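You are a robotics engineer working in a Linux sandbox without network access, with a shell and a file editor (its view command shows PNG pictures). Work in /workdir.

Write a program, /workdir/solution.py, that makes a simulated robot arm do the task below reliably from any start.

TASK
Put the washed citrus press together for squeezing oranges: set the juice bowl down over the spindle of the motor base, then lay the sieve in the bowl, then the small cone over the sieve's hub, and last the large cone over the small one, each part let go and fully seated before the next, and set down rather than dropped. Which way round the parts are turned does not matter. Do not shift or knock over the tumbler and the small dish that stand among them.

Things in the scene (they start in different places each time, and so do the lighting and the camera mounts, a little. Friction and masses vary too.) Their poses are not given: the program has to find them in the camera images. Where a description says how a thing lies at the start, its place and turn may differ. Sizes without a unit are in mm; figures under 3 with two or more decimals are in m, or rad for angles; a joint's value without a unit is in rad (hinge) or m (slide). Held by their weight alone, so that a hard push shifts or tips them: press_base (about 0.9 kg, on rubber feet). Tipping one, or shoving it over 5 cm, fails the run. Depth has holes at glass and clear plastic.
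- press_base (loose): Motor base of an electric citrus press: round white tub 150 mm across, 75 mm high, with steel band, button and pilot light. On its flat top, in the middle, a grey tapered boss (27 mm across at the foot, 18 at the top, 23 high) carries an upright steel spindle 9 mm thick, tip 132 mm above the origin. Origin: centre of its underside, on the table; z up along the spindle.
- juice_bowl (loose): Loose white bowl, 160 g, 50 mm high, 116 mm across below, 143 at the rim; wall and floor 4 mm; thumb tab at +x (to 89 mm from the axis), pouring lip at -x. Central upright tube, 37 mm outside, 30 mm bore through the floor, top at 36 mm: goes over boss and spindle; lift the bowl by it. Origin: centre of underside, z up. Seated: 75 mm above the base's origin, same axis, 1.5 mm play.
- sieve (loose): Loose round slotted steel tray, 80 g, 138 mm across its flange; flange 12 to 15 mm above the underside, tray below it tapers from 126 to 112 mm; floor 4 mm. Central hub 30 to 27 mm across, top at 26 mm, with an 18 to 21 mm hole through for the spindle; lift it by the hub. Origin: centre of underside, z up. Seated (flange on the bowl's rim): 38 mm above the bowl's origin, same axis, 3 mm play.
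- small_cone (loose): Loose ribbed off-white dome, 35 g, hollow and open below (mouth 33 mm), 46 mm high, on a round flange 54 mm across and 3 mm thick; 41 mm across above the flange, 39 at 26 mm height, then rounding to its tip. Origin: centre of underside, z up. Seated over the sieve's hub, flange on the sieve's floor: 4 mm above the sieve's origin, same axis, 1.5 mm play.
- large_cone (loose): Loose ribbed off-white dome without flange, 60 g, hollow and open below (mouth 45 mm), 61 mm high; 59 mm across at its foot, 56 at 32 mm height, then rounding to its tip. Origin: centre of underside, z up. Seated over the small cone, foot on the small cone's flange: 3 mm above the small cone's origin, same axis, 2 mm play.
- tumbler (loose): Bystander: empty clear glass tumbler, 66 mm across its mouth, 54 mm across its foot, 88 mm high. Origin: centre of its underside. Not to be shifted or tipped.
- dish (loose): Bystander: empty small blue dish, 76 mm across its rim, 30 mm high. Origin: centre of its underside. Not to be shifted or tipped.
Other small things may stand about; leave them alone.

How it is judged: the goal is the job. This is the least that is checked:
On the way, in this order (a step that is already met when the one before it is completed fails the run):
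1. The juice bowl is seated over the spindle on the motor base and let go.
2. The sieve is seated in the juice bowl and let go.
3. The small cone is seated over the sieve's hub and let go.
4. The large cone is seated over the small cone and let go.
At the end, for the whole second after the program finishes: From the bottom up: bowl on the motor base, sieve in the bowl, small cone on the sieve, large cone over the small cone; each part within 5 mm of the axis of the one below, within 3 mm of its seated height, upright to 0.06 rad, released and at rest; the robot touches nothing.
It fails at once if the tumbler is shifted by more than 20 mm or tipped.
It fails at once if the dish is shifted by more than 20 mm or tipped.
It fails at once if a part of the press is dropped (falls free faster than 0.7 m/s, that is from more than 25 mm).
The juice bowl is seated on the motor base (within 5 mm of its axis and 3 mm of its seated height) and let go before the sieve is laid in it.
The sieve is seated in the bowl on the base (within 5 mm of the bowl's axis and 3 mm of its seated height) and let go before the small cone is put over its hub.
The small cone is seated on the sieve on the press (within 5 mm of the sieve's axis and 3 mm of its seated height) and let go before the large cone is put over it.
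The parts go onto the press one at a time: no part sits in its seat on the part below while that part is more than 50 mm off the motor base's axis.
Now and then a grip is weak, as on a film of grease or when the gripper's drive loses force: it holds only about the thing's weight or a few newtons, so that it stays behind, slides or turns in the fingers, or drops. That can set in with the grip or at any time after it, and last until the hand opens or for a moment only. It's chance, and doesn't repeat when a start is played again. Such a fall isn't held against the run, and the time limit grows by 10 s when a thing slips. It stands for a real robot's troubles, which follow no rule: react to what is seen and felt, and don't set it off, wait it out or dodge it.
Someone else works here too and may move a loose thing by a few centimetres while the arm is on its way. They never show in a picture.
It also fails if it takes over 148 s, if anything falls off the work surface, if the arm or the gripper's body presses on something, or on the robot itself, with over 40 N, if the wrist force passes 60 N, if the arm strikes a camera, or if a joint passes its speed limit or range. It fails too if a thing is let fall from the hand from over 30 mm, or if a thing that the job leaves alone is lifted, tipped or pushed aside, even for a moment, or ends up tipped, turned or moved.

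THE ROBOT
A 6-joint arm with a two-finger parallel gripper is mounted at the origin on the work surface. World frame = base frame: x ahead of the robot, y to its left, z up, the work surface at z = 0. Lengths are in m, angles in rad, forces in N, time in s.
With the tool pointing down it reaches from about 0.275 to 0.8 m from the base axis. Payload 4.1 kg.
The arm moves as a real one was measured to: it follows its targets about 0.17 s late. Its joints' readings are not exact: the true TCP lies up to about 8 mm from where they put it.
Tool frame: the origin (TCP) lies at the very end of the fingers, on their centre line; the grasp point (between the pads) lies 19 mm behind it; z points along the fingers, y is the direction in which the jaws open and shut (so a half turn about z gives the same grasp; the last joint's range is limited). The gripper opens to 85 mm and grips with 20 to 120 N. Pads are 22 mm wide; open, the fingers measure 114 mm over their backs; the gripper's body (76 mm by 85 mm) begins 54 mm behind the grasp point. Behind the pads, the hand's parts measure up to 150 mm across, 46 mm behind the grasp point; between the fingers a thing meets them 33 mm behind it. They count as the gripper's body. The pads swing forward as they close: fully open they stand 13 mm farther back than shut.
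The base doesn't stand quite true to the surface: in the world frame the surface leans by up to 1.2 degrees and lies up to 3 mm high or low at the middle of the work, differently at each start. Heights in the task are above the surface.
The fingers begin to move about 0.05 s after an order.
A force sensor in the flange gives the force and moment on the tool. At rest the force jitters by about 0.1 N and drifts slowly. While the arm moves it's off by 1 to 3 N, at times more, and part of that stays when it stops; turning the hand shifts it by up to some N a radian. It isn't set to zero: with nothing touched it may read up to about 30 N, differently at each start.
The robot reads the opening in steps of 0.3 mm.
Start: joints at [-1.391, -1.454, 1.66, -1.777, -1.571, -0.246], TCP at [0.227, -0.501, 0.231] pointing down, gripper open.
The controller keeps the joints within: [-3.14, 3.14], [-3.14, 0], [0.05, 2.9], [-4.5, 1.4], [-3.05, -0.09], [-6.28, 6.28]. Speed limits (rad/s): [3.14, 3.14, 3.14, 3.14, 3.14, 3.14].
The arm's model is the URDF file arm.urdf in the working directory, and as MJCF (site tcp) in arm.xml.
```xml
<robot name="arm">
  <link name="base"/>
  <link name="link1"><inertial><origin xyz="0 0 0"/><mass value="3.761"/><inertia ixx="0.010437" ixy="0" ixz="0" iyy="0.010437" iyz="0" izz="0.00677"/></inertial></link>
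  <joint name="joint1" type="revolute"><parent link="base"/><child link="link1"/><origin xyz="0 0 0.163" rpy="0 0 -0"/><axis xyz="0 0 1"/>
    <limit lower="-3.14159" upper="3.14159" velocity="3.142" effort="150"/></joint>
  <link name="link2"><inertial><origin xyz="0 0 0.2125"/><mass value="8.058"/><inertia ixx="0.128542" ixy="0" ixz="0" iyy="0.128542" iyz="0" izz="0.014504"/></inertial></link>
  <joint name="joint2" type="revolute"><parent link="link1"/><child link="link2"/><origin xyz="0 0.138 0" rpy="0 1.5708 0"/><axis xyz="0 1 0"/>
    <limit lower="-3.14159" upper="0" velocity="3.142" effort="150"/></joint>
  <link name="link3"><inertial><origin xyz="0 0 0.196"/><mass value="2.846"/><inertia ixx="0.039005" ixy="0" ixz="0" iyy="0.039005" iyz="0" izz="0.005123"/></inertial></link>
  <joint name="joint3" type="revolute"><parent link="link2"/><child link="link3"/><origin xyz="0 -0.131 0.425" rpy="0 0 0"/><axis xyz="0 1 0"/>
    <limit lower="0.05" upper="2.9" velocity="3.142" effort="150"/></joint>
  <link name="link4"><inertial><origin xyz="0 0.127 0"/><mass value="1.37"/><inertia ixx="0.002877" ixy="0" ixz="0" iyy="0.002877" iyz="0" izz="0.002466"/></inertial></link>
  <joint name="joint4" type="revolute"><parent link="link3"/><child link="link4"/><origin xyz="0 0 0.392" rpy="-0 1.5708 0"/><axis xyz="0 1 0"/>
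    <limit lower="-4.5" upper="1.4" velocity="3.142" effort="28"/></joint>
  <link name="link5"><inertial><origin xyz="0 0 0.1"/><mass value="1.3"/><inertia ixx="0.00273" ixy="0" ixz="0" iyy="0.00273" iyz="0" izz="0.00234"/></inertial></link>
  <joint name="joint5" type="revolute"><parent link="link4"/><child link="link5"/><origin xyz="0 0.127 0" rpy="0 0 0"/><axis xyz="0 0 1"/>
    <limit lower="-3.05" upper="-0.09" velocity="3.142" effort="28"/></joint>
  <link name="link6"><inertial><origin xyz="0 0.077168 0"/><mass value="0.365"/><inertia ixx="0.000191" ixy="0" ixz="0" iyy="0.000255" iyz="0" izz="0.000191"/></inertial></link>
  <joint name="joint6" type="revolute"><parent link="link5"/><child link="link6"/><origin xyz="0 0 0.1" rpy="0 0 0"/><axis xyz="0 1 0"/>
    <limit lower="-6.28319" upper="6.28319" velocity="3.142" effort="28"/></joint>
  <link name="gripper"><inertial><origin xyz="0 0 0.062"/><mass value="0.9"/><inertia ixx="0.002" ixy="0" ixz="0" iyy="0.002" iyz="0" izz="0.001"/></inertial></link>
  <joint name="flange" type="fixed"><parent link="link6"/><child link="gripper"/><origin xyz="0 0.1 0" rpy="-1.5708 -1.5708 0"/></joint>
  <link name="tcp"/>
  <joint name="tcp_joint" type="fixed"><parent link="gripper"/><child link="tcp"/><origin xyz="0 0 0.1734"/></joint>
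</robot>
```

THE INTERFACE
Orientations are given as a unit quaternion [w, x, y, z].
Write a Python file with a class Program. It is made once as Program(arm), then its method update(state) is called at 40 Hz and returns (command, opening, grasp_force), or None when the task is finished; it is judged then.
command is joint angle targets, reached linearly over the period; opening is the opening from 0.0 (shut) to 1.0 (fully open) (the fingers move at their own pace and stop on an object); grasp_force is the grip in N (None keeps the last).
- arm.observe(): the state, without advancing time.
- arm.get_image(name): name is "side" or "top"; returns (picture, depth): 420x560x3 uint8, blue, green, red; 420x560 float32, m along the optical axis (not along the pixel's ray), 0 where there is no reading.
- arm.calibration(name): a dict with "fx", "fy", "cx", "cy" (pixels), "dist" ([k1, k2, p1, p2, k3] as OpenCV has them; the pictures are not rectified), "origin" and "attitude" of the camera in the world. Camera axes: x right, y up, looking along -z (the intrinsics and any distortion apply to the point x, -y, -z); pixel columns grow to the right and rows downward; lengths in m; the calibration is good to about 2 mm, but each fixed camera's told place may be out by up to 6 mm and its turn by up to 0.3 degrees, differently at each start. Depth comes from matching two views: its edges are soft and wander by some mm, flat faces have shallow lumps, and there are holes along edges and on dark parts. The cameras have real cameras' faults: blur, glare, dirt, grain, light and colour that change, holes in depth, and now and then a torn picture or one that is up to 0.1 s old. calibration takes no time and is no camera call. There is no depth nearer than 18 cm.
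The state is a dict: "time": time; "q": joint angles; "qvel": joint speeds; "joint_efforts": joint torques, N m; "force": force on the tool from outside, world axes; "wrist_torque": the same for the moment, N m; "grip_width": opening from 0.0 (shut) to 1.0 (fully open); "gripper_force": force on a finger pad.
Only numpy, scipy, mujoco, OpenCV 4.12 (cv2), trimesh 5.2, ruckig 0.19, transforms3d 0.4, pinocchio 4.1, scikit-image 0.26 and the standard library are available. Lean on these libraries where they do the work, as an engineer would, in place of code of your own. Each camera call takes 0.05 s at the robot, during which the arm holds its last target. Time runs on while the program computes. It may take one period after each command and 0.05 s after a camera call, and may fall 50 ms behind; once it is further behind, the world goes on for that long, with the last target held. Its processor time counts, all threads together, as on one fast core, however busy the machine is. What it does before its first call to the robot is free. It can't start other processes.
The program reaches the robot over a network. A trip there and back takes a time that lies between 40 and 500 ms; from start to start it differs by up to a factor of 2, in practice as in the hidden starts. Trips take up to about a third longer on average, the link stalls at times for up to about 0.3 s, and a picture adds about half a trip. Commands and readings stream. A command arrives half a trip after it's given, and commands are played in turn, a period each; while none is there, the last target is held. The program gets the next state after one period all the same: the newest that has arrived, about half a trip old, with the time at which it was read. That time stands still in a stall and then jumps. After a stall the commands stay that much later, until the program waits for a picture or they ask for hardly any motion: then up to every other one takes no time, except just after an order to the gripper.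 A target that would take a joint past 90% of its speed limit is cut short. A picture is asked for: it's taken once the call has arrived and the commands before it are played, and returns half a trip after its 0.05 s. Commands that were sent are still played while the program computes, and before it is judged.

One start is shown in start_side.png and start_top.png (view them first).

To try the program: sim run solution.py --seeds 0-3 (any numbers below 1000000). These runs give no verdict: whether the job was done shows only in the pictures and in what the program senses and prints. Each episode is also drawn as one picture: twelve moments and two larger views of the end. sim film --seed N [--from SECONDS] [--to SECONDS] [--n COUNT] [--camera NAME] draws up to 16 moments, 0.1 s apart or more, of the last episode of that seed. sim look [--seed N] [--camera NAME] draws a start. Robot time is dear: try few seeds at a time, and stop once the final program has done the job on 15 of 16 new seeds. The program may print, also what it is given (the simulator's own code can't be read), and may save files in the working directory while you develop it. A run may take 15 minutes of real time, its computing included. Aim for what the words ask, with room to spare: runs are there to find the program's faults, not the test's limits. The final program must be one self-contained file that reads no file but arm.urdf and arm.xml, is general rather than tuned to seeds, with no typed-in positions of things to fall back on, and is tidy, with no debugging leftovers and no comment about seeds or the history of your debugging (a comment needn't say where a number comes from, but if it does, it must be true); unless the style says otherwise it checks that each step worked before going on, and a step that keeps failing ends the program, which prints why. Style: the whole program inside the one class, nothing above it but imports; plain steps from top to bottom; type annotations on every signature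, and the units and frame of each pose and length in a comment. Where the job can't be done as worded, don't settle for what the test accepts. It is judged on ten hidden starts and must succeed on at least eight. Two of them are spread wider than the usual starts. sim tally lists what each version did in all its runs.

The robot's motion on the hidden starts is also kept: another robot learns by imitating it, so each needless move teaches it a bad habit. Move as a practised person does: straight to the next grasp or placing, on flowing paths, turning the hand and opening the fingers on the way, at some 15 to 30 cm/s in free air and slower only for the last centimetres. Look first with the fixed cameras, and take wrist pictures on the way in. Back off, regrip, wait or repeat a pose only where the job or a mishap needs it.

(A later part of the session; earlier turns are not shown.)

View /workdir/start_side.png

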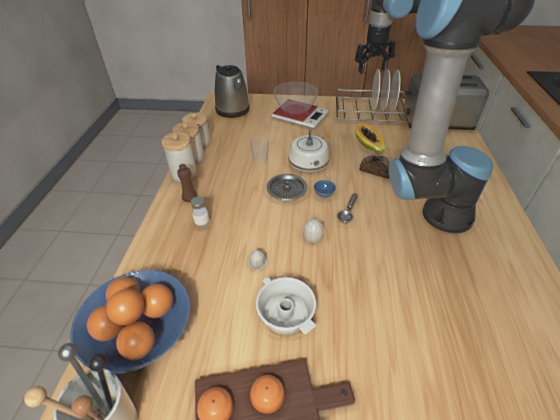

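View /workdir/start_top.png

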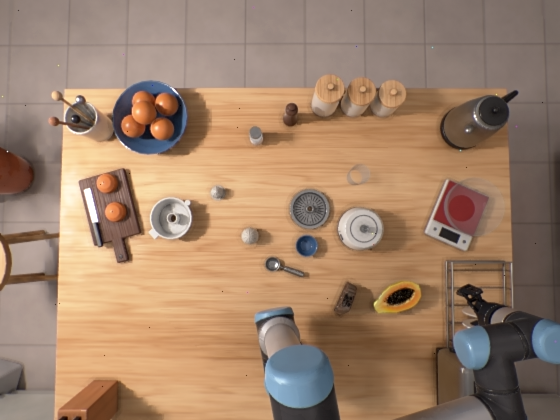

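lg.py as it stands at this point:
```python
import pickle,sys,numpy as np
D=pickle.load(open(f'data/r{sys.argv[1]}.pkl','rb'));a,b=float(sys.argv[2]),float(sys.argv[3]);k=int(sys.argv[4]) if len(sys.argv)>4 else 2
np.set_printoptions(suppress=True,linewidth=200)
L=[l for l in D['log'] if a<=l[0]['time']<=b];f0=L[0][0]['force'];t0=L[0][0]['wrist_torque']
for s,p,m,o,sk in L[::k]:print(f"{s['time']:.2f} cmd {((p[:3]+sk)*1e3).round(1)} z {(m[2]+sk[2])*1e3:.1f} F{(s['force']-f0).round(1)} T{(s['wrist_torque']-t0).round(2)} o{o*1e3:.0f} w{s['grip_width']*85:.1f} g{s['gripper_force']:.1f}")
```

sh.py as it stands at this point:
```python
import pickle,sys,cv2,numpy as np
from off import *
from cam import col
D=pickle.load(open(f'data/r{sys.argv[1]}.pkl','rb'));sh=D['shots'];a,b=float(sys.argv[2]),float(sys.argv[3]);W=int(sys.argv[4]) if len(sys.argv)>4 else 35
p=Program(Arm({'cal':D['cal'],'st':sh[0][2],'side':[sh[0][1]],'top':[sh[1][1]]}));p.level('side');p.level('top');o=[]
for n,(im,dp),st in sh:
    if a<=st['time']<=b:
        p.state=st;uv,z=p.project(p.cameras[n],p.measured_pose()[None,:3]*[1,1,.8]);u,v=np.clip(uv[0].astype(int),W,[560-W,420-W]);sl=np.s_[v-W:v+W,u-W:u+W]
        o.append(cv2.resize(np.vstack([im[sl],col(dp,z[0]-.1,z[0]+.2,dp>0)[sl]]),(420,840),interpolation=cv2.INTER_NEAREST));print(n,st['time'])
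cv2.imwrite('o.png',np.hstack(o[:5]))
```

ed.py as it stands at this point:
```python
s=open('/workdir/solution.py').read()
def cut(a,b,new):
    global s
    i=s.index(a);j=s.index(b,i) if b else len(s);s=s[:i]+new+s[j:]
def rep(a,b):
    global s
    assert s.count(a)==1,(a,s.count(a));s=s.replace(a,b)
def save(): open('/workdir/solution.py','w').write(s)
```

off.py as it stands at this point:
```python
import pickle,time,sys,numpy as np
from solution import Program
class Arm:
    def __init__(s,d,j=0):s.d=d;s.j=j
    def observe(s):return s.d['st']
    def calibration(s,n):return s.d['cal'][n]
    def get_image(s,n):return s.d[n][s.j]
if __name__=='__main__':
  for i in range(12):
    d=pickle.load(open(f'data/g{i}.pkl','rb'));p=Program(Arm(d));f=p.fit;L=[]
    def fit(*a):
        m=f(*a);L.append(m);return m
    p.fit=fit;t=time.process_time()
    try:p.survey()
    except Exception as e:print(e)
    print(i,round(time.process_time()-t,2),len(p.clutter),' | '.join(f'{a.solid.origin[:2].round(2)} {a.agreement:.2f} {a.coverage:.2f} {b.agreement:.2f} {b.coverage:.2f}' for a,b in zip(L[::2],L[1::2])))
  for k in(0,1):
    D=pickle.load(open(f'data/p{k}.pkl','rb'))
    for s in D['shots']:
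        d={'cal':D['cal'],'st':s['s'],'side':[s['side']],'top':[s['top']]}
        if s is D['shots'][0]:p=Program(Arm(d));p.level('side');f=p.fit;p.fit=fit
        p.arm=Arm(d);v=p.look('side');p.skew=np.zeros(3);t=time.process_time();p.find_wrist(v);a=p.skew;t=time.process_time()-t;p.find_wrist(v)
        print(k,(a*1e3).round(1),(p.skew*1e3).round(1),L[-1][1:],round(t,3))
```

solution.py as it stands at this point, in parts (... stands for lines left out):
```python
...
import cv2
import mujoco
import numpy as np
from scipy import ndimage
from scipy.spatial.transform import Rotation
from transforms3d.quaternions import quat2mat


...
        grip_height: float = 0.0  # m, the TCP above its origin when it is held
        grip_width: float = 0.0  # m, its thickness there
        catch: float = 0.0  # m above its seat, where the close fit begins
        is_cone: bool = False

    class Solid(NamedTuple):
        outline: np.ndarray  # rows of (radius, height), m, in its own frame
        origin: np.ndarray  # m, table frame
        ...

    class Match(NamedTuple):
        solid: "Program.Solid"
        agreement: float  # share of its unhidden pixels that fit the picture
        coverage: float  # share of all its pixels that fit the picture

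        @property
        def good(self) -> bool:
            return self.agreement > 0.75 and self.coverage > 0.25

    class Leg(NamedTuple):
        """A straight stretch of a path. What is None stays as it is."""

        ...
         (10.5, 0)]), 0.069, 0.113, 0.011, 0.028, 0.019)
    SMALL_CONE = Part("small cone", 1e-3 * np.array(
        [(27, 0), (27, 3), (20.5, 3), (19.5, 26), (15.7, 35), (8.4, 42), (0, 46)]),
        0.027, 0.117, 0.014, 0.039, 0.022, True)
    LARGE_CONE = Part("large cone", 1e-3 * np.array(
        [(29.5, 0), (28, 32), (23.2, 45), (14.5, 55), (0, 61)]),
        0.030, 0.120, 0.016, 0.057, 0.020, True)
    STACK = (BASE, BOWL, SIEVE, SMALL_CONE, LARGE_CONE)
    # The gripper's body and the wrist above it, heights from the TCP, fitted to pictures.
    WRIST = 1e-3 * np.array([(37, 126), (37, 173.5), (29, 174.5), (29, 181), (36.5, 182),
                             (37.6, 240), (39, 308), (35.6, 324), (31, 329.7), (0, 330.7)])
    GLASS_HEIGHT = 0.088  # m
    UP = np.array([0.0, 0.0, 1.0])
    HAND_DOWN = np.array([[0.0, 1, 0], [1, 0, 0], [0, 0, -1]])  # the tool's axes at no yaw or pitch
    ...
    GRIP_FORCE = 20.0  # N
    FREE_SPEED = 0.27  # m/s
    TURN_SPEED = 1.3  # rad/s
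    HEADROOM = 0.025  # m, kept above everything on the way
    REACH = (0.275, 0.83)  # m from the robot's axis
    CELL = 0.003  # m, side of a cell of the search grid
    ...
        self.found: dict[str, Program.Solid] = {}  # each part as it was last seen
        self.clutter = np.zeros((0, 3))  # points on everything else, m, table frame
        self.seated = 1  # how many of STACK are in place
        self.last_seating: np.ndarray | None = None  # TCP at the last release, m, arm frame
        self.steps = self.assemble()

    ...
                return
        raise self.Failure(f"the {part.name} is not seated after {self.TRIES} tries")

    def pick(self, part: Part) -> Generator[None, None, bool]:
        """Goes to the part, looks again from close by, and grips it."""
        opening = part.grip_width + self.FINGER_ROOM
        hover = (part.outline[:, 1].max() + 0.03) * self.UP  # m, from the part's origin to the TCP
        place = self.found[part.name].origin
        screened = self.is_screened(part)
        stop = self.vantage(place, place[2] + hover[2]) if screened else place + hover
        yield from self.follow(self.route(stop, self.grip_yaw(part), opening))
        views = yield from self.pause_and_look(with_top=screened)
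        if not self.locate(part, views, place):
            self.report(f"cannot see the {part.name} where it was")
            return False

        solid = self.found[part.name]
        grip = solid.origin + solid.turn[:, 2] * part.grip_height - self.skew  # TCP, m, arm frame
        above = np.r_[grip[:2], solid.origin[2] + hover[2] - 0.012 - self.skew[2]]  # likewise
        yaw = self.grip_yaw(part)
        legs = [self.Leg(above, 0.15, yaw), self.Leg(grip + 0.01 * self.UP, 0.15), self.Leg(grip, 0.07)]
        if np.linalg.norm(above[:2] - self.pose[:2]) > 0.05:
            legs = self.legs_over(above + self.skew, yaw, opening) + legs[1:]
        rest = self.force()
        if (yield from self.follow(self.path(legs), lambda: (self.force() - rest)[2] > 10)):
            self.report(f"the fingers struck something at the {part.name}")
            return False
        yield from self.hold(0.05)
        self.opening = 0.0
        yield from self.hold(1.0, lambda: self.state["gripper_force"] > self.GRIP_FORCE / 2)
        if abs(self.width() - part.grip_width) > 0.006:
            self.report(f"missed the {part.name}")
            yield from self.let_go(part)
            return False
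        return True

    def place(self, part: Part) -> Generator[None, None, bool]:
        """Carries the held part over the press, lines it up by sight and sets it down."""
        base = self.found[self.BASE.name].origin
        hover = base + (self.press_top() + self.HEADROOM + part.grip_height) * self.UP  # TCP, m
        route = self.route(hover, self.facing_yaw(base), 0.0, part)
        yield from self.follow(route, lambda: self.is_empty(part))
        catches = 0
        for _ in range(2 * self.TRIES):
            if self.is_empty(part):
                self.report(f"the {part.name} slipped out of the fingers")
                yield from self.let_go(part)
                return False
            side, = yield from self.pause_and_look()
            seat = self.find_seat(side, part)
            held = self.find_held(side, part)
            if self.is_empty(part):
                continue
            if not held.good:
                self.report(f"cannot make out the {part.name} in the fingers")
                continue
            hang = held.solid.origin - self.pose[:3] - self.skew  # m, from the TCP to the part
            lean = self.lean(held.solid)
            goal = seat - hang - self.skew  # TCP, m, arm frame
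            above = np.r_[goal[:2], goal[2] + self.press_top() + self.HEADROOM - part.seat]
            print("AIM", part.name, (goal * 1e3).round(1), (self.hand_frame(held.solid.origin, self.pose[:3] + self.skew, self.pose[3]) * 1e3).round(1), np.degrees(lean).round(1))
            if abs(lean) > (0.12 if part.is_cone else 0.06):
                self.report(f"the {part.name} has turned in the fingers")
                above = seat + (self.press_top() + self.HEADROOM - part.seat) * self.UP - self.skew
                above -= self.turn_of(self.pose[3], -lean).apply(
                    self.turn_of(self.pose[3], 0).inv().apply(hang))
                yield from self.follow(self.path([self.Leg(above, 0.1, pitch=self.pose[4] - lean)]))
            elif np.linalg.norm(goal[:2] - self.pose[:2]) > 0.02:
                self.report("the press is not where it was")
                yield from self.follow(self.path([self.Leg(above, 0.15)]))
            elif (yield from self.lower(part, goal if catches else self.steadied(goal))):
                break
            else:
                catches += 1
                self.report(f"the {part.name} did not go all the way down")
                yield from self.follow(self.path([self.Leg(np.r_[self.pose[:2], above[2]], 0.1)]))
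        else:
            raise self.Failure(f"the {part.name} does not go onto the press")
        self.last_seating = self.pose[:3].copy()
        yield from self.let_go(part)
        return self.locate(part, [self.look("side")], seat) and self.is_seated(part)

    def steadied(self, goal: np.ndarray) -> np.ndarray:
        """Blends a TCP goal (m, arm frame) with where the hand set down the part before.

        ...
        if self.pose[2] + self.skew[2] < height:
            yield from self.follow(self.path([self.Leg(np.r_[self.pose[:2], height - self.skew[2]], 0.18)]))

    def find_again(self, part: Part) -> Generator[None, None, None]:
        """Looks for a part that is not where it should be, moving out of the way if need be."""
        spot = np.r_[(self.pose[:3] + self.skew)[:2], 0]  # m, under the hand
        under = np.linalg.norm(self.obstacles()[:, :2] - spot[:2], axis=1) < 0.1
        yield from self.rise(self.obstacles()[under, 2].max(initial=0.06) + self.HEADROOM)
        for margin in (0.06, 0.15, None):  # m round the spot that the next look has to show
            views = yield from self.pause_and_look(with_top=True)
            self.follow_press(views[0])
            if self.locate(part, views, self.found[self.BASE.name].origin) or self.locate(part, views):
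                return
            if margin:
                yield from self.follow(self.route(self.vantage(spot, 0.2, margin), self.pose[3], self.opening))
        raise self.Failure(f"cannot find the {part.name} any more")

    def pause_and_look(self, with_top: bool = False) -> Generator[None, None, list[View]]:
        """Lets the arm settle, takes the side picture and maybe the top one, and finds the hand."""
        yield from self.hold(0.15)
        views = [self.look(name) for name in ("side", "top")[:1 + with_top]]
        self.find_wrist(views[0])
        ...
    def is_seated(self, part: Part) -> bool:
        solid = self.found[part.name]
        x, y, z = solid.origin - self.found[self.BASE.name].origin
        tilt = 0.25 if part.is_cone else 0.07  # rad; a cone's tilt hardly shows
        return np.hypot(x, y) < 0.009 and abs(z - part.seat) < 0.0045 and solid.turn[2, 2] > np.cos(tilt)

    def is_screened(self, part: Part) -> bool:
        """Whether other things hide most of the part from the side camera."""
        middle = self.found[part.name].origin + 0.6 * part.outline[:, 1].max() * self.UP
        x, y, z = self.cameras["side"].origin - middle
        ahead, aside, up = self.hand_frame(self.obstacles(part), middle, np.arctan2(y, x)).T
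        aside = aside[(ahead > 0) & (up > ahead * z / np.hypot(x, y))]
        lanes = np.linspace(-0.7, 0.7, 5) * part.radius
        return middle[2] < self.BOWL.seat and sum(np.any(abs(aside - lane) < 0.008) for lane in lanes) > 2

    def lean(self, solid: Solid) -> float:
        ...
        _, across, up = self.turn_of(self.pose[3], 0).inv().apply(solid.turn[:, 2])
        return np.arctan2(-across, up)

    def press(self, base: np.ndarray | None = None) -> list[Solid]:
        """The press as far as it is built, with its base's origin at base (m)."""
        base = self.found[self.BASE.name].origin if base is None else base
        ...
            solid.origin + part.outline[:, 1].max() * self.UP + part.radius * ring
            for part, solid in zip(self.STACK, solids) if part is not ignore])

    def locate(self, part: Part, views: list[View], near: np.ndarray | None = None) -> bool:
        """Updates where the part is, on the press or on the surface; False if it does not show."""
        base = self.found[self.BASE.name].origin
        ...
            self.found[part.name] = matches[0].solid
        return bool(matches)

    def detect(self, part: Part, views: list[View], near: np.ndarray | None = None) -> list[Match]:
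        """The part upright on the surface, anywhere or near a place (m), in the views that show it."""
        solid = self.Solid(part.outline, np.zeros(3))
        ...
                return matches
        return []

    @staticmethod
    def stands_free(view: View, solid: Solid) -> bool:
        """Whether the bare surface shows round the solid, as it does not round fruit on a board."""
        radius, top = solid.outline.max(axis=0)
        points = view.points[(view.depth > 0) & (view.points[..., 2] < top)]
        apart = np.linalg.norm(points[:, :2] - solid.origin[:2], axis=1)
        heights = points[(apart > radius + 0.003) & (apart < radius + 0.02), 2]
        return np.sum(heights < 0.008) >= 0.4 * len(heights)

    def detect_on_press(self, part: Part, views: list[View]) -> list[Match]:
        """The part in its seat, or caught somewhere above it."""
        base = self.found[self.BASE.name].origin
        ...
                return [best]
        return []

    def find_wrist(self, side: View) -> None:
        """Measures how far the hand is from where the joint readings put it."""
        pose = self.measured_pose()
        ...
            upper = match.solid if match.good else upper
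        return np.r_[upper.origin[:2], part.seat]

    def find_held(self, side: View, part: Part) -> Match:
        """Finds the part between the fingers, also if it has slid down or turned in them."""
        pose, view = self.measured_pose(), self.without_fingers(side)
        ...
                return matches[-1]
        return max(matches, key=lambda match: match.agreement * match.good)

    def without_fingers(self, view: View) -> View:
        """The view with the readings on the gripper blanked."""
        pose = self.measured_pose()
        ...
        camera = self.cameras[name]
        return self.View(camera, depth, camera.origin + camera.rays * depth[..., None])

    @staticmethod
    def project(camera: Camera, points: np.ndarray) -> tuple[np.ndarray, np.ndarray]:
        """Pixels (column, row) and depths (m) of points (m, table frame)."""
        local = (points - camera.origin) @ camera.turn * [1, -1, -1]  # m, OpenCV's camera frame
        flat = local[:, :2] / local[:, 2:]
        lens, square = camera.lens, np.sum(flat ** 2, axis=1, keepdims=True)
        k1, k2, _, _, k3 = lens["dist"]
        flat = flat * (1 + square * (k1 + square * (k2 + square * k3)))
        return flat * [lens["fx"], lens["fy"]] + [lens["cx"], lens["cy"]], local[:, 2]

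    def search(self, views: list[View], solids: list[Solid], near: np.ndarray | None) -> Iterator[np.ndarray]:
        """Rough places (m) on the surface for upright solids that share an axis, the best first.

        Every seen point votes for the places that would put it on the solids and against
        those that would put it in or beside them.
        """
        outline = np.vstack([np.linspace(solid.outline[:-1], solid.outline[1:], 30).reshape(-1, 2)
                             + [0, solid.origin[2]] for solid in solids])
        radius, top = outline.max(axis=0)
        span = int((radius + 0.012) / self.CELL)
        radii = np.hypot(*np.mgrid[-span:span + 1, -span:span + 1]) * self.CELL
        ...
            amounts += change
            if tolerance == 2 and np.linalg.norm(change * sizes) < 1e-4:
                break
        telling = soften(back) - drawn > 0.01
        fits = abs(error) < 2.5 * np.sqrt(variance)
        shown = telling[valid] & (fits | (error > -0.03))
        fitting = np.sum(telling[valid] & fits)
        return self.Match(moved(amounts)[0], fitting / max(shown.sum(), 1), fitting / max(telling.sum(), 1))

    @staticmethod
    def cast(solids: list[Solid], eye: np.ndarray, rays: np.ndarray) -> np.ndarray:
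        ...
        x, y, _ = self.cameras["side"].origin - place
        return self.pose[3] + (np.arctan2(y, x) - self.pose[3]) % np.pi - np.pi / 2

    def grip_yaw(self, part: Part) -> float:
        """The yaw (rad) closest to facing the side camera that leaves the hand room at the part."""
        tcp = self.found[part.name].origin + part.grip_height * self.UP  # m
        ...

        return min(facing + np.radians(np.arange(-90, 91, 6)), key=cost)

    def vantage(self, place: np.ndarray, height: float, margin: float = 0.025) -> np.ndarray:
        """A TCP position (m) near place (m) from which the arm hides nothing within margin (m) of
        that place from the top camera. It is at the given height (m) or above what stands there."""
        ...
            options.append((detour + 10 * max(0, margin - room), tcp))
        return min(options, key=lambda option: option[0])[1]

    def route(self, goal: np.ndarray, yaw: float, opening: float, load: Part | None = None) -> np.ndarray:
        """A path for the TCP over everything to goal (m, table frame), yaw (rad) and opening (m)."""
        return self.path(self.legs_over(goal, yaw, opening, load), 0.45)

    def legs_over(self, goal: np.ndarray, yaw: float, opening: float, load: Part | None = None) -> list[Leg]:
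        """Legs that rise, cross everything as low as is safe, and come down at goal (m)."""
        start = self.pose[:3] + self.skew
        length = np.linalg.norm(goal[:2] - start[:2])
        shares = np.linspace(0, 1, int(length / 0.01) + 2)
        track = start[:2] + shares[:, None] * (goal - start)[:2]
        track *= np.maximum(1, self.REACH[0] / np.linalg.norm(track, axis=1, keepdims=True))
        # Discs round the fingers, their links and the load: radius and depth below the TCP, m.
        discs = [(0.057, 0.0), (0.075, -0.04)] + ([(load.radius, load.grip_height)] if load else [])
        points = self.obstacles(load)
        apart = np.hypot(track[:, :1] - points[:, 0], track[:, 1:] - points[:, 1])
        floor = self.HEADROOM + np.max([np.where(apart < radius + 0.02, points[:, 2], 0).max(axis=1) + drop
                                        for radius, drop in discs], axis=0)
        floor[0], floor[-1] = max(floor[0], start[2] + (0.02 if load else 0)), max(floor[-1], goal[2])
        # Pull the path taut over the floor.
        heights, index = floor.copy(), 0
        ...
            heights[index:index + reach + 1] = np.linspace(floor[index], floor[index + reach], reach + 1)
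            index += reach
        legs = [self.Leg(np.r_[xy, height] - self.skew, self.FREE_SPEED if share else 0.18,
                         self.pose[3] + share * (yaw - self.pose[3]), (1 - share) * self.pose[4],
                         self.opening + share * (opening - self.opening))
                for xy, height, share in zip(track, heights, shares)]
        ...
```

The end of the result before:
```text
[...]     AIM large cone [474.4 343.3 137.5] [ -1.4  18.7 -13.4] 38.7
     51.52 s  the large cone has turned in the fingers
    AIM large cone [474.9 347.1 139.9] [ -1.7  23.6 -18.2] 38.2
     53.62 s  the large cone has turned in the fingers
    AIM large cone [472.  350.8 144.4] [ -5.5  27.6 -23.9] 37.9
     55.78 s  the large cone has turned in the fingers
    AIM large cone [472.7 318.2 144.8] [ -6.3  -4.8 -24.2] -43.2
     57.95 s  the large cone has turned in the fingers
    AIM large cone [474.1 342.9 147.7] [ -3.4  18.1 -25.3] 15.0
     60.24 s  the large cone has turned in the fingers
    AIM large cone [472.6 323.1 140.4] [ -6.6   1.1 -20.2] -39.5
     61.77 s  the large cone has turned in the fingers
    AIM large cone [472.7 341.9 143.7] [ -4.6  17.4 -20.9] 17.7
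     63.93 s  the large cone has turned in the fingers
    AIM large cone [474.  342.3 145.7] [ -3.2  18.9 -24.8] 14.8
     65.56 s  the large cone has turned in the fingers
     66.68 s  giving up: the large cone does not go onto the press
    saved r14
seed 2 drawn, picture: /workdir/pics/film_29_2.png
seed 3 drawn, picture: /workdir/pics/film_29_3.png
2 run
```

```bash
cd /workdir; python3 lg.py 14 44.7 47.5 4; python3 sh.py 14 45 56 45; cp o.png o2.png; python3 sh.py 14 6 18 70
```

View /workdir/o2.png

```text
44.70 cmd [505.2 289.1 203.4] z 177.8 F[0. 0. 0.] T[0. 0. 0.] o0 w54.1 g21.0
44.80 cmd [491.4 307.5 204. ] z 189.4 F[1.2 0.9 1.5] T[0.   0.   0.01] o0 w54.1 g21.0
44.90 cmd [483.1 318.5 204. ] z 197.6 F[-0.3  1.1  1.4] T[0.01 0.01 0.  ] o0 w54.1 g21.0
45.00 cmd [480.7 321.8 204. ] z 201.8 F[-0.8  2.3  1.2] T[0.08 0.06 0.  ] o0 w54.1 g21.0
45.10 cmd [480.5 322.1 204. ] z 203.4 F[-0.9  1.   0.8] T[0.13 0.09 0.  ] o0 w58.4 g0.0
45.20 cmd [480.5 322.1 204. ] z 203.9 F[-0.3  1.5  1.8] T[0.12 0.09 0.01] o0 w58.4 g0.0
46.04 cmd [483.4 321.4 203.1] z 203.1 F[-0.2  1.5  1.5] T[0.02 0.01 0.  ] o79 w0.0 g0.0
46.14 cmd [483.4 321.4 203.1] z 203.1 F[-0.2  1.4  1.4] T[ 0.02  0.01 -0.  ] o79 w0.0 g0.0
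46.24 cmd [483.4 321.4 203.1] z 203.1 F[-0.2  1.6  1.6] T[0.02 0.02 0.  ] o79 w5.9 g0.0
46.34 cmd [483.4 321.4 203.1] z 203.1 F[-0.4  1.7  1.4] T[ 0.02  0.02 -0.  ] o79 w20.8 g0.0
46.44 cmd [483.4 321.4 203.1] z 203.1 F[-0.2  1.6  1.2] T[0.02 0.02 0.  ] o79 w35.5 g0.0
46.54 cmd [483.4 321.4 203.1] z 203.1 F[-0.3  1.5  1.1] T[ 0.02  0.02 -0.  ] o79 w50.4 g0.0
46.94 cmd [483.4 321.4 203.3] z 203.1 F[-0.   1.6  1.4] T[0.02 0.01 0.  ] o79 w79.0 g0.0
47.04 cmd [483.4 321.4 206.8] z 203.1 F[0.1 1.2 1.5] T[0.02 0.01 0.  ] o79 w79.0 g0.0
47.14 cmd [483.4 321.4 211.2] z 203.1 F[0.1 1.3 1.5] T[0.03 0.02 0.  ] o79 w79.0 g0.0
47.24 cmd [483.4 321.4 211.9] z 204.1 F[-0.7  1.6  1.2] T[0.04 0.02 0.  ] o79 w79.0 g0.0
47.34 cmd [483.4 321.4 211.9] z 207.3 F[-0.4  1.4  0.8] T[0.02 0.02 0.  ] o79 w79.0 g0.0
side 45.4917
side 46.8583
side 47.6333
top 47.8667
side 48.9583
side 51.5167
side 53.625
side 55.7833
side 7.2083
top 7.4417
side 9.7833
top 10.0167
side 12.525
top 12.7583
side 15.375
```

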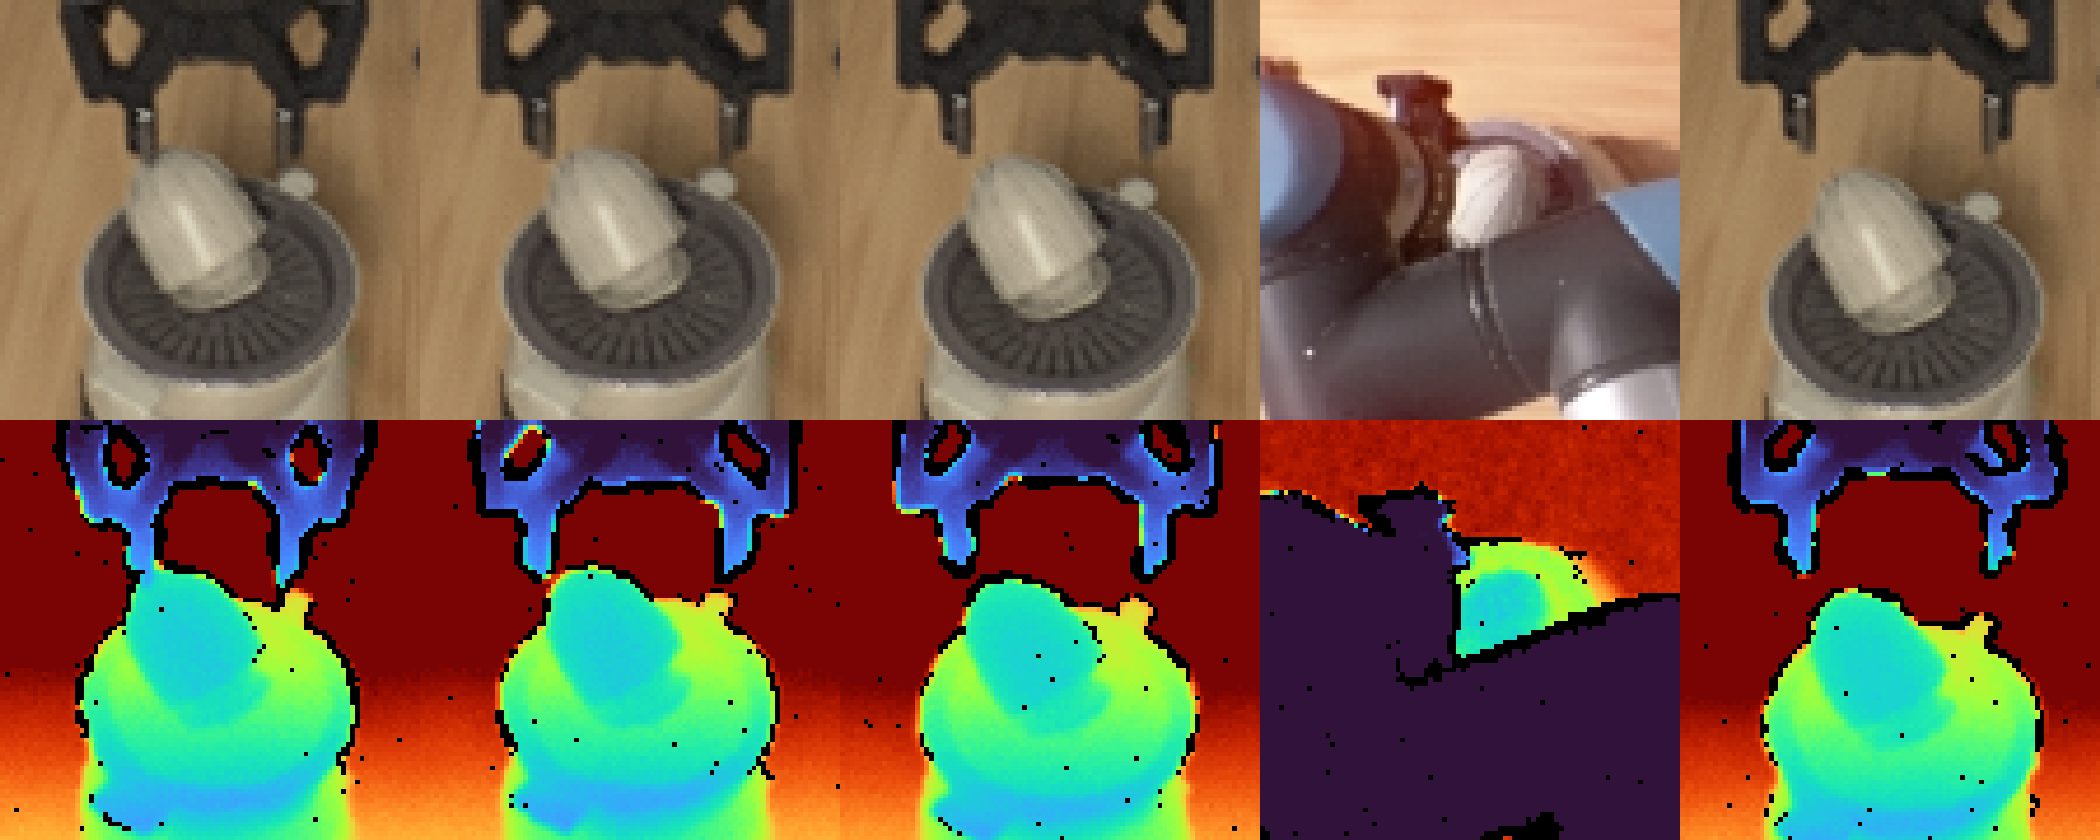

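```bash
cd /workdir; python3 - <<'E'
import pickle,numpy as np
L=pickle.load(open('data/r14.pkl','rb'))['log'];v=np.array([l[0]['qvel'] for l in L]);i=np.argsort(-abs(v).max(1))[:4];print([(L[j][0]['time'],v[j].round(1),L[j][1].round(2)) for j in i])
E
python3 - <<'E'
from ed import *
rep("from scipy import ndimage\n","from scipy import ndimage\nfrom scipy.spatial import KDTree\n")
rep('''        is_cone: bool = False
''','''        is_cone: bool = False

        @property
        def height(self) -> float:
            return self.outline[:, 1].max()
''')
rep('''that fit the picture

        @property''','''that fit the picture
        gain: float  # how many more pixels fit with it than without it

        @property''')
rep('''    class Leg(NamedTuple):''','''    class Grip(NamedTuple):
        tcp: np.ndarray  # m, table frame
        yaw: float  # rad
        pitch: float  # rad

    class Leg(NamedTuple):''')
rep("        self.last_seating: np","        self.in_hand = self.Solid(np.zeros((0, 2)), np.zeros(3))  # the held part, in the hand's axes\n        self.last_seating: np")
cut("    def pick(","    def steadied(",'''    def pick(self, part: Part) -> Generator[None, None, bool]:
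        """Goes to the part, looks again from close by, and grips it."""
        opening = part.grip_width + self.FINGER_ROOM
        grip = self.choose_grip(part)
        hover = self.backed_off(grip, part.height - part.grip_height + 0.03)
        screened = self.is_screened(part)
        if screened:
            hover = hover._replace(tcp=self.vantage(self.found[part.name].origin, hover.tcp[2]))
        yield from self.follow(self.path(self.legs_over(hover, opening), 0.45))
        views = yield from self.pause_and_look(with_top=screened)
        if not self.locate(part, views):
            self.report(f"cannot see the {part.name} where it was")
            return False

        grip = self.choose_grip(part)
        above = self.backed_off(grip, part.height - part.grip_height + 0.018)
        if np.linalg.norm(above.tcp - self.skew - self.pose[:3]) > 0.05:
            legs = self.legs_over(above, opening)
        else:
            legs = [self.Leg(above.tcp - self.skew, 0.15, above.yaw, above.pitch)]
        legs += [self.Leg(self.backed_off(grip, 0.01).tcp - self.skew, 0.15),
                 self.Leg(grip.tcp - self.skew, 0.07)]
        rest = self.force()
        if (yield from self.follow(self.path(legs), lambda: (self.force() - rest)[2] > 12)):
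            self.report(f"the fingers struck something at the {part.name}")
            return False
        yield from self.hold(0.05)
        self.opening = 0.0
        yield from self.hold(1.0, lambda: self.state["gripper_force"] > self.GRIP_FORCE / 2)
        if abs(self.width() - part.grip_width) > 0.007:
            self.report(f"missed the {part.name}")
            yield from self.let_go(part)
            return False
        self.note_hold(self.found[part.name])
        if grip.pitch:
            yield from self.follow(self.path([self.Leg(self.backed_off(grip, 0.03).tcp - self.skew, 0.08)]))
        return True

    def place(self, part: Part) -> Generator[None, None, bool]:
        """Carries the held part over the press, lines it up by sight and sets it down."""
        lift = (self.press_top() + self.HEADROOM - part.seat) * self.UP  # m, from its seat to the stop
        seat = self.found[self.BASE.name].origin + part.seat * self.UP  # m
        hover = self.holding_at(part, seat + lift)
        yield from self.follow(self.path(self.legs_over(hover, 0.0, part), 0.45), lambda: self.is_empty(part))
        first_try = True
        for _ in range(2 * self.TRIES):
            if self.is_empty(part):
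                self.report(f"the {part.name} slipped out of the fingers")
                yield from self.let_go(part)
                return False
            side, = yield from self.pause_and_look()
            seat = self.find_seat(side, part)
            held = self.find_held(side, part)
            if held is None or self.is_empty(part):
                self.report(f"cannot see the {part.name} in the fingers")
                continue
            self.note_hold(held)
            hover = self.holding_at(part, seat + lift)
            goal = self.pose[:3] + seat - held.origin  # TCP, m, arm frame
            print("AIM", part.name, (goal * 1e3).round(1), (self.in_hand.origin * 1e3).round(1), np.degrees([self.pose[4], hover.pitch]).round(1))
            if abs(hover.pitch - self.pose[4]) > part.slant or np.linalg.norm((goal - self.pose[:3])[:2]) > 0.02:
                self.report(f"the {part.name} is not lined up with the press")
                leg = self.Leg(hover.tcp - self.skew, 0.15, hover.yaw, hover.pitch)
                yield from self.follow(self.path([leg]))
                continue
            if (yield from self.lower(part, self.steadied(goal) if first_try else goal)):
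                break
            first_try = False
            self.report(f"the {part.name} did not go all the way down")
            yield from self.rise(hover.tcp[2])
        else:
            raise self.Failure(f"the {part.name} does not go onto the press")
        self.last_seating = self.pose[:3].copy()
        yield from self.let_go(part)
        match = self.fit(self.look("side"), [self.Solid(part.outline, seat)], self.press(), self.LOOSE)
        self.found[part.name] = match.solid
        return match.good and self.is_seated(part)

''')
rep("        is_cone: bool = False\n","        is_cone: bool = False\n        slant: float = 0.06  # rad, the least tilt that shows for certain in a picture\n")
rep("0.022, True)","0.022, True, 0.15)");rep("0.020, True)","0.020, True, 0.15)")
rep("    GLASS_HEIGHT =","    LOOSE = np.diag([0.006, 0.006, 0.006, 0.1, 0.1, 0])[:5]  # for fit: free to shift (m) and tilt (rad)\n    GLASS_HEIGHT =")
cut("    def find_again(","    def pause_and_look(",'''    def find_again(self, part: Part) -> Generator[None, None, None]:
        """Looks for a part that is not where it should be, moving out of the way if need be."""
        spot = np.r_[(self.pose[:3] + self.skew)[:2], 0]  # m, under the hand
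        points = self.obstacles(part)
        under = points[np.linalg.norm(points[:, :2] - spot[:2], axis=1) < 0.1, 2]
        yield from self.rise(max(under.max(initial=0) + 2 * self.HEADROOM, part.height + self.HEADROOM))
        for margin in (0.06, 0.15, None):  # m round the spot that the next look has to show
            views = yield from self.pause_and_look(with_top=True)
            self.follow_press(views[0])
            if self.locate_fallen(part, views, spot):
                return
            if margin:
                aside = self.Grip(self.vantage(spot, 0.22, margin), self.pose[3], 0.0)
                yield from self.follow(self.path(self.legs_over(aside, self.opening), 0.45))
        raise self.Failure(f"cannot find the {part.name} any more")

''')
cut("        tilt = 0.25 if","    def is_screened(",'''        upright = solid.turn[2, 2] > np.cos(1.5 * part.slant)
        return upright and np.hypot(x, y) < 0.009 and abs(z - part.seat) < 0.0045

    def is_standing(self, part: Part) -> bool:
        """Whether the part stands upright on the surface."""
        solid = self.found[part.name]
        return solid.turn[2, 2] > np.cos(1.5 * part.slant) and abs(solid.origin[2]) < 0.005

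''')
rep("return middle[2] < self.BOWL.seat and sum(","return self.is_standing(part) and sum(")
cut("    def lean(","    def press(",'''    def note_hold(self, solid: Solid) -> None:
        """Notes how the solid sits in the hand. The pads leave it free to turn only about their line."""
        _, across, up = self.turn_of(*self.pose[3:]).inv().apply(solid.turn[:, 2])
        origin = self.hand_frame(solid.origin, self.pose[:3] + self.skew, *self.pose[3:])  # m, hand's axes
        self.in_hand = self.Solid(solid.outline, origin, self.turn_of(0, np.arctan2(-across, up)).as_matrix())

''')
cut("    def locate(","    def detect(",'''    def locate(self, part: Part, views: list[View]) -> bool:
        """Updates where the part is, if it shows near where it was last seen."""
        solid = self.found[part.name]
        if self.is_standing(part):
            matches = self.detect(part, views, solid.origin)
        else:
            matches = [self.fit(view, [solid], self.press(), self.LOOSE) for view in views]
        for match in matches:
            if match.good:
                self.found[part.name] = match.solid
                return True
        return False

    def locate_fallen(self, part: Part, views: list[View], spot: np.ndarray) -> bool:
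        """Updates where the part is, if it shows in any attitude, most likely near spot (m)."""
        base = self.found[self.BASE.name].origin
        for view in views:
            if part.is_cone:
                middle = self.stray_thing(view, part)
                turns = [np.eye(3)] + [self.turn_of(yaw, tilt).as_matrix()
                                       for tilt in (0.7, 1.7) for yaw in np.arange(6) * np.pi / 3]
                starts = [] if middle is None else [
                    self.Solid(part.outline, middle - 0.45 * part.height * turn[:, 2], turn) for turn in turns]
            else:
                solid = self.Solid(part.outline, np.zeros(3))
                starts = [solid._replace(origin=next(self.search([view], [solid], near))) for near in (spot, None)]
            if np.linalg.norm(spot - base) < 0.2:
                starts += [self.Solid(part.outline, base + (part.seat + lift) * self.UP) for lift in (0, part.catch)]
            matches = [self.fit(view, [start], self.press(), self.LOOSE) for start in starts]
            matches = [match for match in matches if match.good and match.coverage > 0.4]
            if matches:
                # Of equally good matches, believe the most upright one.
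                self.found[part.name] = max(
                    matches, key=lambda match: match.gain * (1 + 0.03 * match.solid.turn[2, 2])).solid
                return True
        return False

    def stray_thing(self, view: View, part: Part) -> np.ndarray | None:
        """The middle (m) of the largest lump of the part's size that nothing known accounts for."""
        points = view.points[view.depth > 0]
        reach = np.linalg.norm(points[:, :2], axis=1)
        points = points[(points[:, 2] > 0.015) & (points[:, 2] < self.press_top() + 0.06)
                        & (points[:, 0] > 0.15) & (reach > 0.22) & (reach < self.REACH[1])]
        along, across, up = self.hand_frame(points, self.pose[:3] + self.skew, *self.pose[3:]).T
        points = points[(up < -0.005) | (abs(along) > 0.085) | (abs(across) > 0.05)]
        apart = KDTree(self.clutter[:, :2]).query(points[:, :2], distance_upper_bound=0.015)[0]
        points = points[np.isinf(apart)]
        for solid in self.press() + [self.found[other.name] for other in self.STACK[self.seated + 1:]]:
            local = points - solid.origin
            section = np.c_[np.hypot(local[:, 0], local[:, 1]), local[:, 2]]  # radius and height, m
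            points = points[KDTree(self.traced(solid.outline)).query(section)[0] > 0.008]
        if len(points) < 30:
            return None
        tree = KDTree(points)
        lump = points[max(tree.query_ball_point(points[::3], 1.2 * part.radius), key=len)]
        away = lump.mean(axis=0) - view.camera.origin
        return lump.mean(axis=0) + 0.6 * part.radius * away / np.linalg.norm(away) if len(lump) >= 30 else None

''')
cut("    def detect_on_press(","    def find_wrist(","")
cut("    def find_held(","    def without_fingers(",'''    def find_held(self, side: View, part: Part) -> Solid | None:
        """Finds the part between the fingers, also if it has slid down or turned in them."""
        pose, view = self.measured_pose(), self.without_fingers(side)
        tcp, hand = pose[:3] + self.skew, self.turn_of(*pose[3:]).as_matrix()
        freedoms = np.vstack([self.shifts(0.004, 0.004, 0.004), np.r_[0, 0, 0, 0.08 * hand[:, 0]]])
        matches = []
        for slid, turned in ((0, 0), (0.012, 0), (0, 0.3), (0, -0.3), (0, 0.7), (0, -0.7)):  # m, rad
            turn = hand @ self.turn_of(0, turned).as_matrix()
            origin = tcp + turn @ (self.in_hand.origin * [0, 1, 1]) - slid * self.UP
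            match = self.fit(view, [self.Solid(part.outline, origin, turn @ self.in_hand.turn)],
                             self.press(), freedoms)
            x, y, z = (tcp - match.solid.origin) @ match.solid.turn  # the TCP in the part's frame, m
            if match.good and np.hypot(x, y) < 0.02 and -0.003 < z < part.height - 0.005:
                if match.agreement > 0.88 and not slid and not turned:
                    return match.solid
                matches.append(match)
        return max(matches, key=lambda match: match.gain).solid if matches else None

''')
rep('''        outline = np.vstack([np.linspace(solid.outline[:-1], solid.outline[1:], 30).reshape(-1, 2)
                             + [0, solid.origin[2]] for solid in solids])
''','''        outline = np.vstack([self.traced(solid.outline) + [0, solid.origin[2]] for solid in solids])
''')
rep('''    def search(self''','''    @staticmethod
    def traced(outline: np.ndarray) -> np.ndarray:
        """Closely spaced points (radius, height; m) along an outline."""
        return np.linspace(outline[:-1], outline[1:], 30).reshape(-1, 2)

    def search(self''')
rep('''        return self.Match(moved(amounts)[0], fitting / max(shown.sum(), 1), fitting / max(telling.sum(), 1))
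''','''        gain = np.sum(np.exp(-0.5 * error ** 2 / variance) - np.exp(-0.5 * (seen - empty)[valid] ** 2 / variance))
        return self.Match(moved(amounts)[0], fitting / max(shown.sum(), 1), fitting / max(telling.sum(), 1), gain)
''')
rep("        telling = soften(back) - drawn > 0.01\n","        empty = soften(back)\n        telling = empty - drawn > 0.01\n")
cut("    def grip_yaw(","    def vantage(",'''    def choose_grip(self, part: Part) -> Grip:
        """The grip that leaves the hand room and, for an upright part, best faces the side camera."""
        solid = self.found[part.name]
        axis = solid.turn[:, 2]
        tilt = np.arccos(min(axis[2], 1))  # rad
        if tilt < 1.5 * part.slant:
            tcp = solid.origin + part.grip_height * self.UP
            facing = self.facing_yaw(tcp)
            grips = [self.Grip(tcp, facing + turn, 0.0) for turn in np.radians(np.arange(-90, 91, 6))]
            return min(grips, key=lambda grip: abs(grip.yaw - facing) - 200 * self.room(part, grip))

        # The hand leans with a tilted part; with a cone on its side, about half as far.
        yaw = self.pose[3] + (np.arctan2(axis[1], axis[0]) - self.pose[3]) % np.pi - np.pi / 2
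        sign = -np.sign(self.turn_of(yaw, 0).inv().apply(axis)[1])
        grips = []
        if tilt < 0.9:
            grips = [self.Grip(solid.origin + part.grip_height * axis, yaw, sign * tilt)]
        elif part.is_cone and tilt < 2.1:
            middle = solid.origin + 0.45 * part.height * axis
            grips = [self.backed_off(self.Grip(middle, yaw, sign * pitch), -0.007)
                     for pitch in (tilt / 2, max(0.01, tilt - self.MOST_LEAN))]
        for grip in grips:
            reached = self.kinematics(self.solve(np.r_[grip.tcp, grip.yaw, grip.pitch], 15))[0]  # m, world
            miss = np.linalg.norm(self.table_origin + self.table_turn @ grip.tcp - reached)
            if miss < 0.001 and self.room(part, grip) > 0.002:
                return grip
        raise self.Failure(f"the {part.name} has fallen so that the hand cannot get at it")

    def room(self, part: Part, grip: Grip) -> float:
        """The gap (m, at most 0.025) between the open hand at a grip and everything but the part."""
        points = self.obstacles(part)
        points = points[np.linalg.norm(points[:, :2] - grip.tcp[:2], axis=1) < (0.35 if grip.pitch else 0.13)]
        along, across, up = self.hand_frame(points, *grip).T
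        # Boxes round the fingers, their links and the body: half sizes and lowest height, m.
        fingers = (part.grip_width + self.FINGER_ROOM) / 2 + 0.015
        boxes = ((fingers, 0.012, -0.01), (0.075, 0.02, 0.03), (0.043, 0.038, 0.063))
        return min(np.hypot(np.maximum(abs(along) - a, 0), np.maximum(abs(across) - b, 0))[up > z]
                   .min(initial=0.025) for a, b, z in boxes)

    def backed_off(self, grip: Grip, distance: float) -> Grip:
        """The grip drawn back along the fingers by a distance (m)."""
        return grip._replace(tcp=grip.tcp + self.turn_of(grip.yaw, grip.pitch).apply([0, 0, distance]))

    def holding_at(self, part: Part, origin: np.ndarray) -> Grip:
        """Where the hand goes to hold the part upright at origin (m), in sight of the side camera."""
        pitch = -np.arctan2(self.in_hand.turn[2, 1], self.in_hand.turn[2, 2])
        if abs(pitch) > self.MOST_LEAN + 0.2:
            raise self.Failure(f"the {part.name} has turned over in the fingers")
        pitch *= abs(pitch) > part.slant
        yaw = self.facing_yaw(origin)
        leaning = self.turn_of(yaw, pitch).apply(self.UP)[:2] @ (self.cameras["side"].origin - origin)[:2]
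        if abs(pitch) > 0.3 and leaning > 0:
            yaw -= np.pi * np.sign(-self.joints[5])
        return self.Grip(origin - self.turn_of(yaw, pitch).apply(self.in_hand.origin), yaw, pitch)

''')
rep("    HEADROOM =","    MOST_LEAN = 1.0  # rad, of the hand at the press\n    HEADROOM =")
cut("    def route(","        start = self.pose[:3] + self.skew",'''    def legs_over(self, end: Grip, opening: float, load: Part | None = None) -> list[Leg]:
        """Legs that rise, cross everything as low as is safe, and come down at end, opened (m)."""
        goal, yaw, pitch = end
''')
rep("(1 - share) * self.pose[4],","self.pose[4] + share * (pitch - self.pose[4]),")
rep('''        discs = [(0.057, 0.0), (0.075, -0.04)] + ([(load.radius, load.grip_height)] if load else [])
''','''        discs = [(0.057, 0.0), (0.075, -0.04)]
        if load:
            discs.append((load.radius, np.linalg.norm(self.in_hand.origin)))
        if max(abs(pitch), abs(self.pose[4])) > 0.3:
            discs += [(0.12, 0.0), (0.25, -0.05)]
''')
s=__import__('ed').s.replace("part.outline[:, 1].max()","part.height")
open('solution.py','w').write(s)
E
grep -n "route\|grip_yaw" solution.py
cat > t2.py <<'E'
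from off import *
D=pickle.load(open(f'data/r14.pkl','rb'));sh=D['shots']
p=Program(Arm({'cal':D['cal'],'st':sh[0][2],'side':[sh[0][1]],'top':[sh[1][1]]}));p.survey()
for t,k in((7.2083,1),(47.6333,4)):
    i=[j for j,x in enumerate(sh) if abs(x[2]['time']-t)<.01][0];p.seated=k
    p.arm=Arm({'st':sh[i][2],'side':[sh[i][1]],'top':[sh[i+1][1]]});V=[p.look('side'),p.look('top')];p.pose=p.measured_pose();p.joints=p.state['q'];p.find_wrist(V[0]);part=p.STACK[k]
    f=Program.fit
    def fit(*a):
        m=f(p,*a);print('   ',m.solid.origin.round(3),m.solid.turn[:,2].round(2),np.round(m[1:],2));return m
    p.fit=fit;t0=time.process_time()
    print(p.locate_fallen(part,V,np.r_[p.pose[:2],0]),time.process_time()-t0,p.found[part.name][1:],p.choose_grip(part));del p.fit
E
OMP_NUM_THREADS=1 python3 t2.py
```

```text
[(59.5333, array([ 0. , -0.7,  0.6, -2.7, -0. ,  2.6]), array([ 0.47,  0.34,  0.21, -3.06, -1.35])), (59.5083, array([ 0. , -0.7,  0.7, -2.6, -0. ,  2.6]), array([ 0.47,  0.34,  0.21, -3.06, -1.36])), (59.5583, array([ 0. , -0.7,  0.6, -2.6, -0.1,  2.6]), array([ 0.47,  0.34,  0.21, -3.06, -1.33])), (59.4833, array([ 0. , -0.8,  0.7, -2.6,  0. ,  2.6]), array([ 0.47,  0.34,  0.21, -3.06, -1.38]))]
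    [ 0.552 -0.392 -0.001] [-0.   -0.03  1.  ] [  0.95   0.85 423.14]
    [ 0.552 -0.013 -0.011] [ 0.08 -0.07  0.99] [  0.38   0.38 -68.15]
True 0.23340245000000004 (array([ 0.55202851, -0.39239178, -0.00115494]), array([[ 9.99993789e-01, -4.95378957e-05, -3.52426187e-03],
       [-4.95378957e-05,  9.99604923e-01, -2.81068536e-02],
       [ 3.52426187e-03,  2.81068536e-02,  9.99598712e-01]])) Grip(tcp=array([ 0.55202851, -0.39239178,  0.01484506]), yaw=np.float64(2.91758097479123), pitch=0.0)
    [0.487 0.316 0.127] [0.21 0.01 0.98] [  0.96   0.86 351.71]
    [0.491 0.327 0.136] [ 0.16 -0.59  0.79] [  0.92   0.82 323.11]
    [0.481 0.322 0.14 ] [ 0.63 -0.42  0.65] [  1.     0.92 518.21]
    [0.48  0.311 0.131] [0.52 0.19 0.83] [  0.93   0.86 334.47]
    [0.49  0.297 0.133] [0.09 0.69 0.72] [  0.95   0.85 291.3 ]
    [0.511 0.303 0.136] [-0.6   0.43  0.68] [  0.8    0.72 263.1 ]
    [0.507 0.323 0.137] [-0.58 -0.38  0.72] [  0.8    0.72 272.2 ]
    [0.496 0.335 0.155] [-0.   -1.    0.04] [  0.8    0.59 158.93]
    [0.476 0.324 0.154] [ 0.86 -0.5   0.08] [  0.9    0.76 268.35]
    [0.472 0.3   0.157] [ 0.87  0.5  -0.04] [  0.81   0.74 262.98]
    [0.495 0.288 0.162] [-0.01  0.97 -0.25] [  0.88   0.79 325.37]
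    [0.514 0.302 0.16 ] [-0.84  0.49 -0.25] [  0.93   0.85 388.66]
    [0.516 0.327 0.154] [-0.87 -0.5   0.01] [  0.86   0.7  284.25]
    [0.485 0.316 0.127] [ 0.25 -0.    0.97] [  0.95   0.87 355.56]
    [0.485 0.316 0.127] [ 0.27 -0.02  0.96] [  0.95   0.86 360.65]
Traceback (most recent call last):
  File "/workdir/t2.py", line 11, in <module>
    print(p.locate_fallen(part,V,np.r_[p.pose[:2],0]),time.process_time()-t0,p.found[part.name][1:],p.choose_grip(part));del p.fit
                                                                                                    ~~~~~~~~~~~~~^^^^^^
  File "/workdir/solution.py", line 780, in choose_grip
    raise self.Failure(f"the {part.name} has fallen so that the hand cannot get at it")
solution.Program.Failure: the large cone has fallen so that the hand cannot get at it
```

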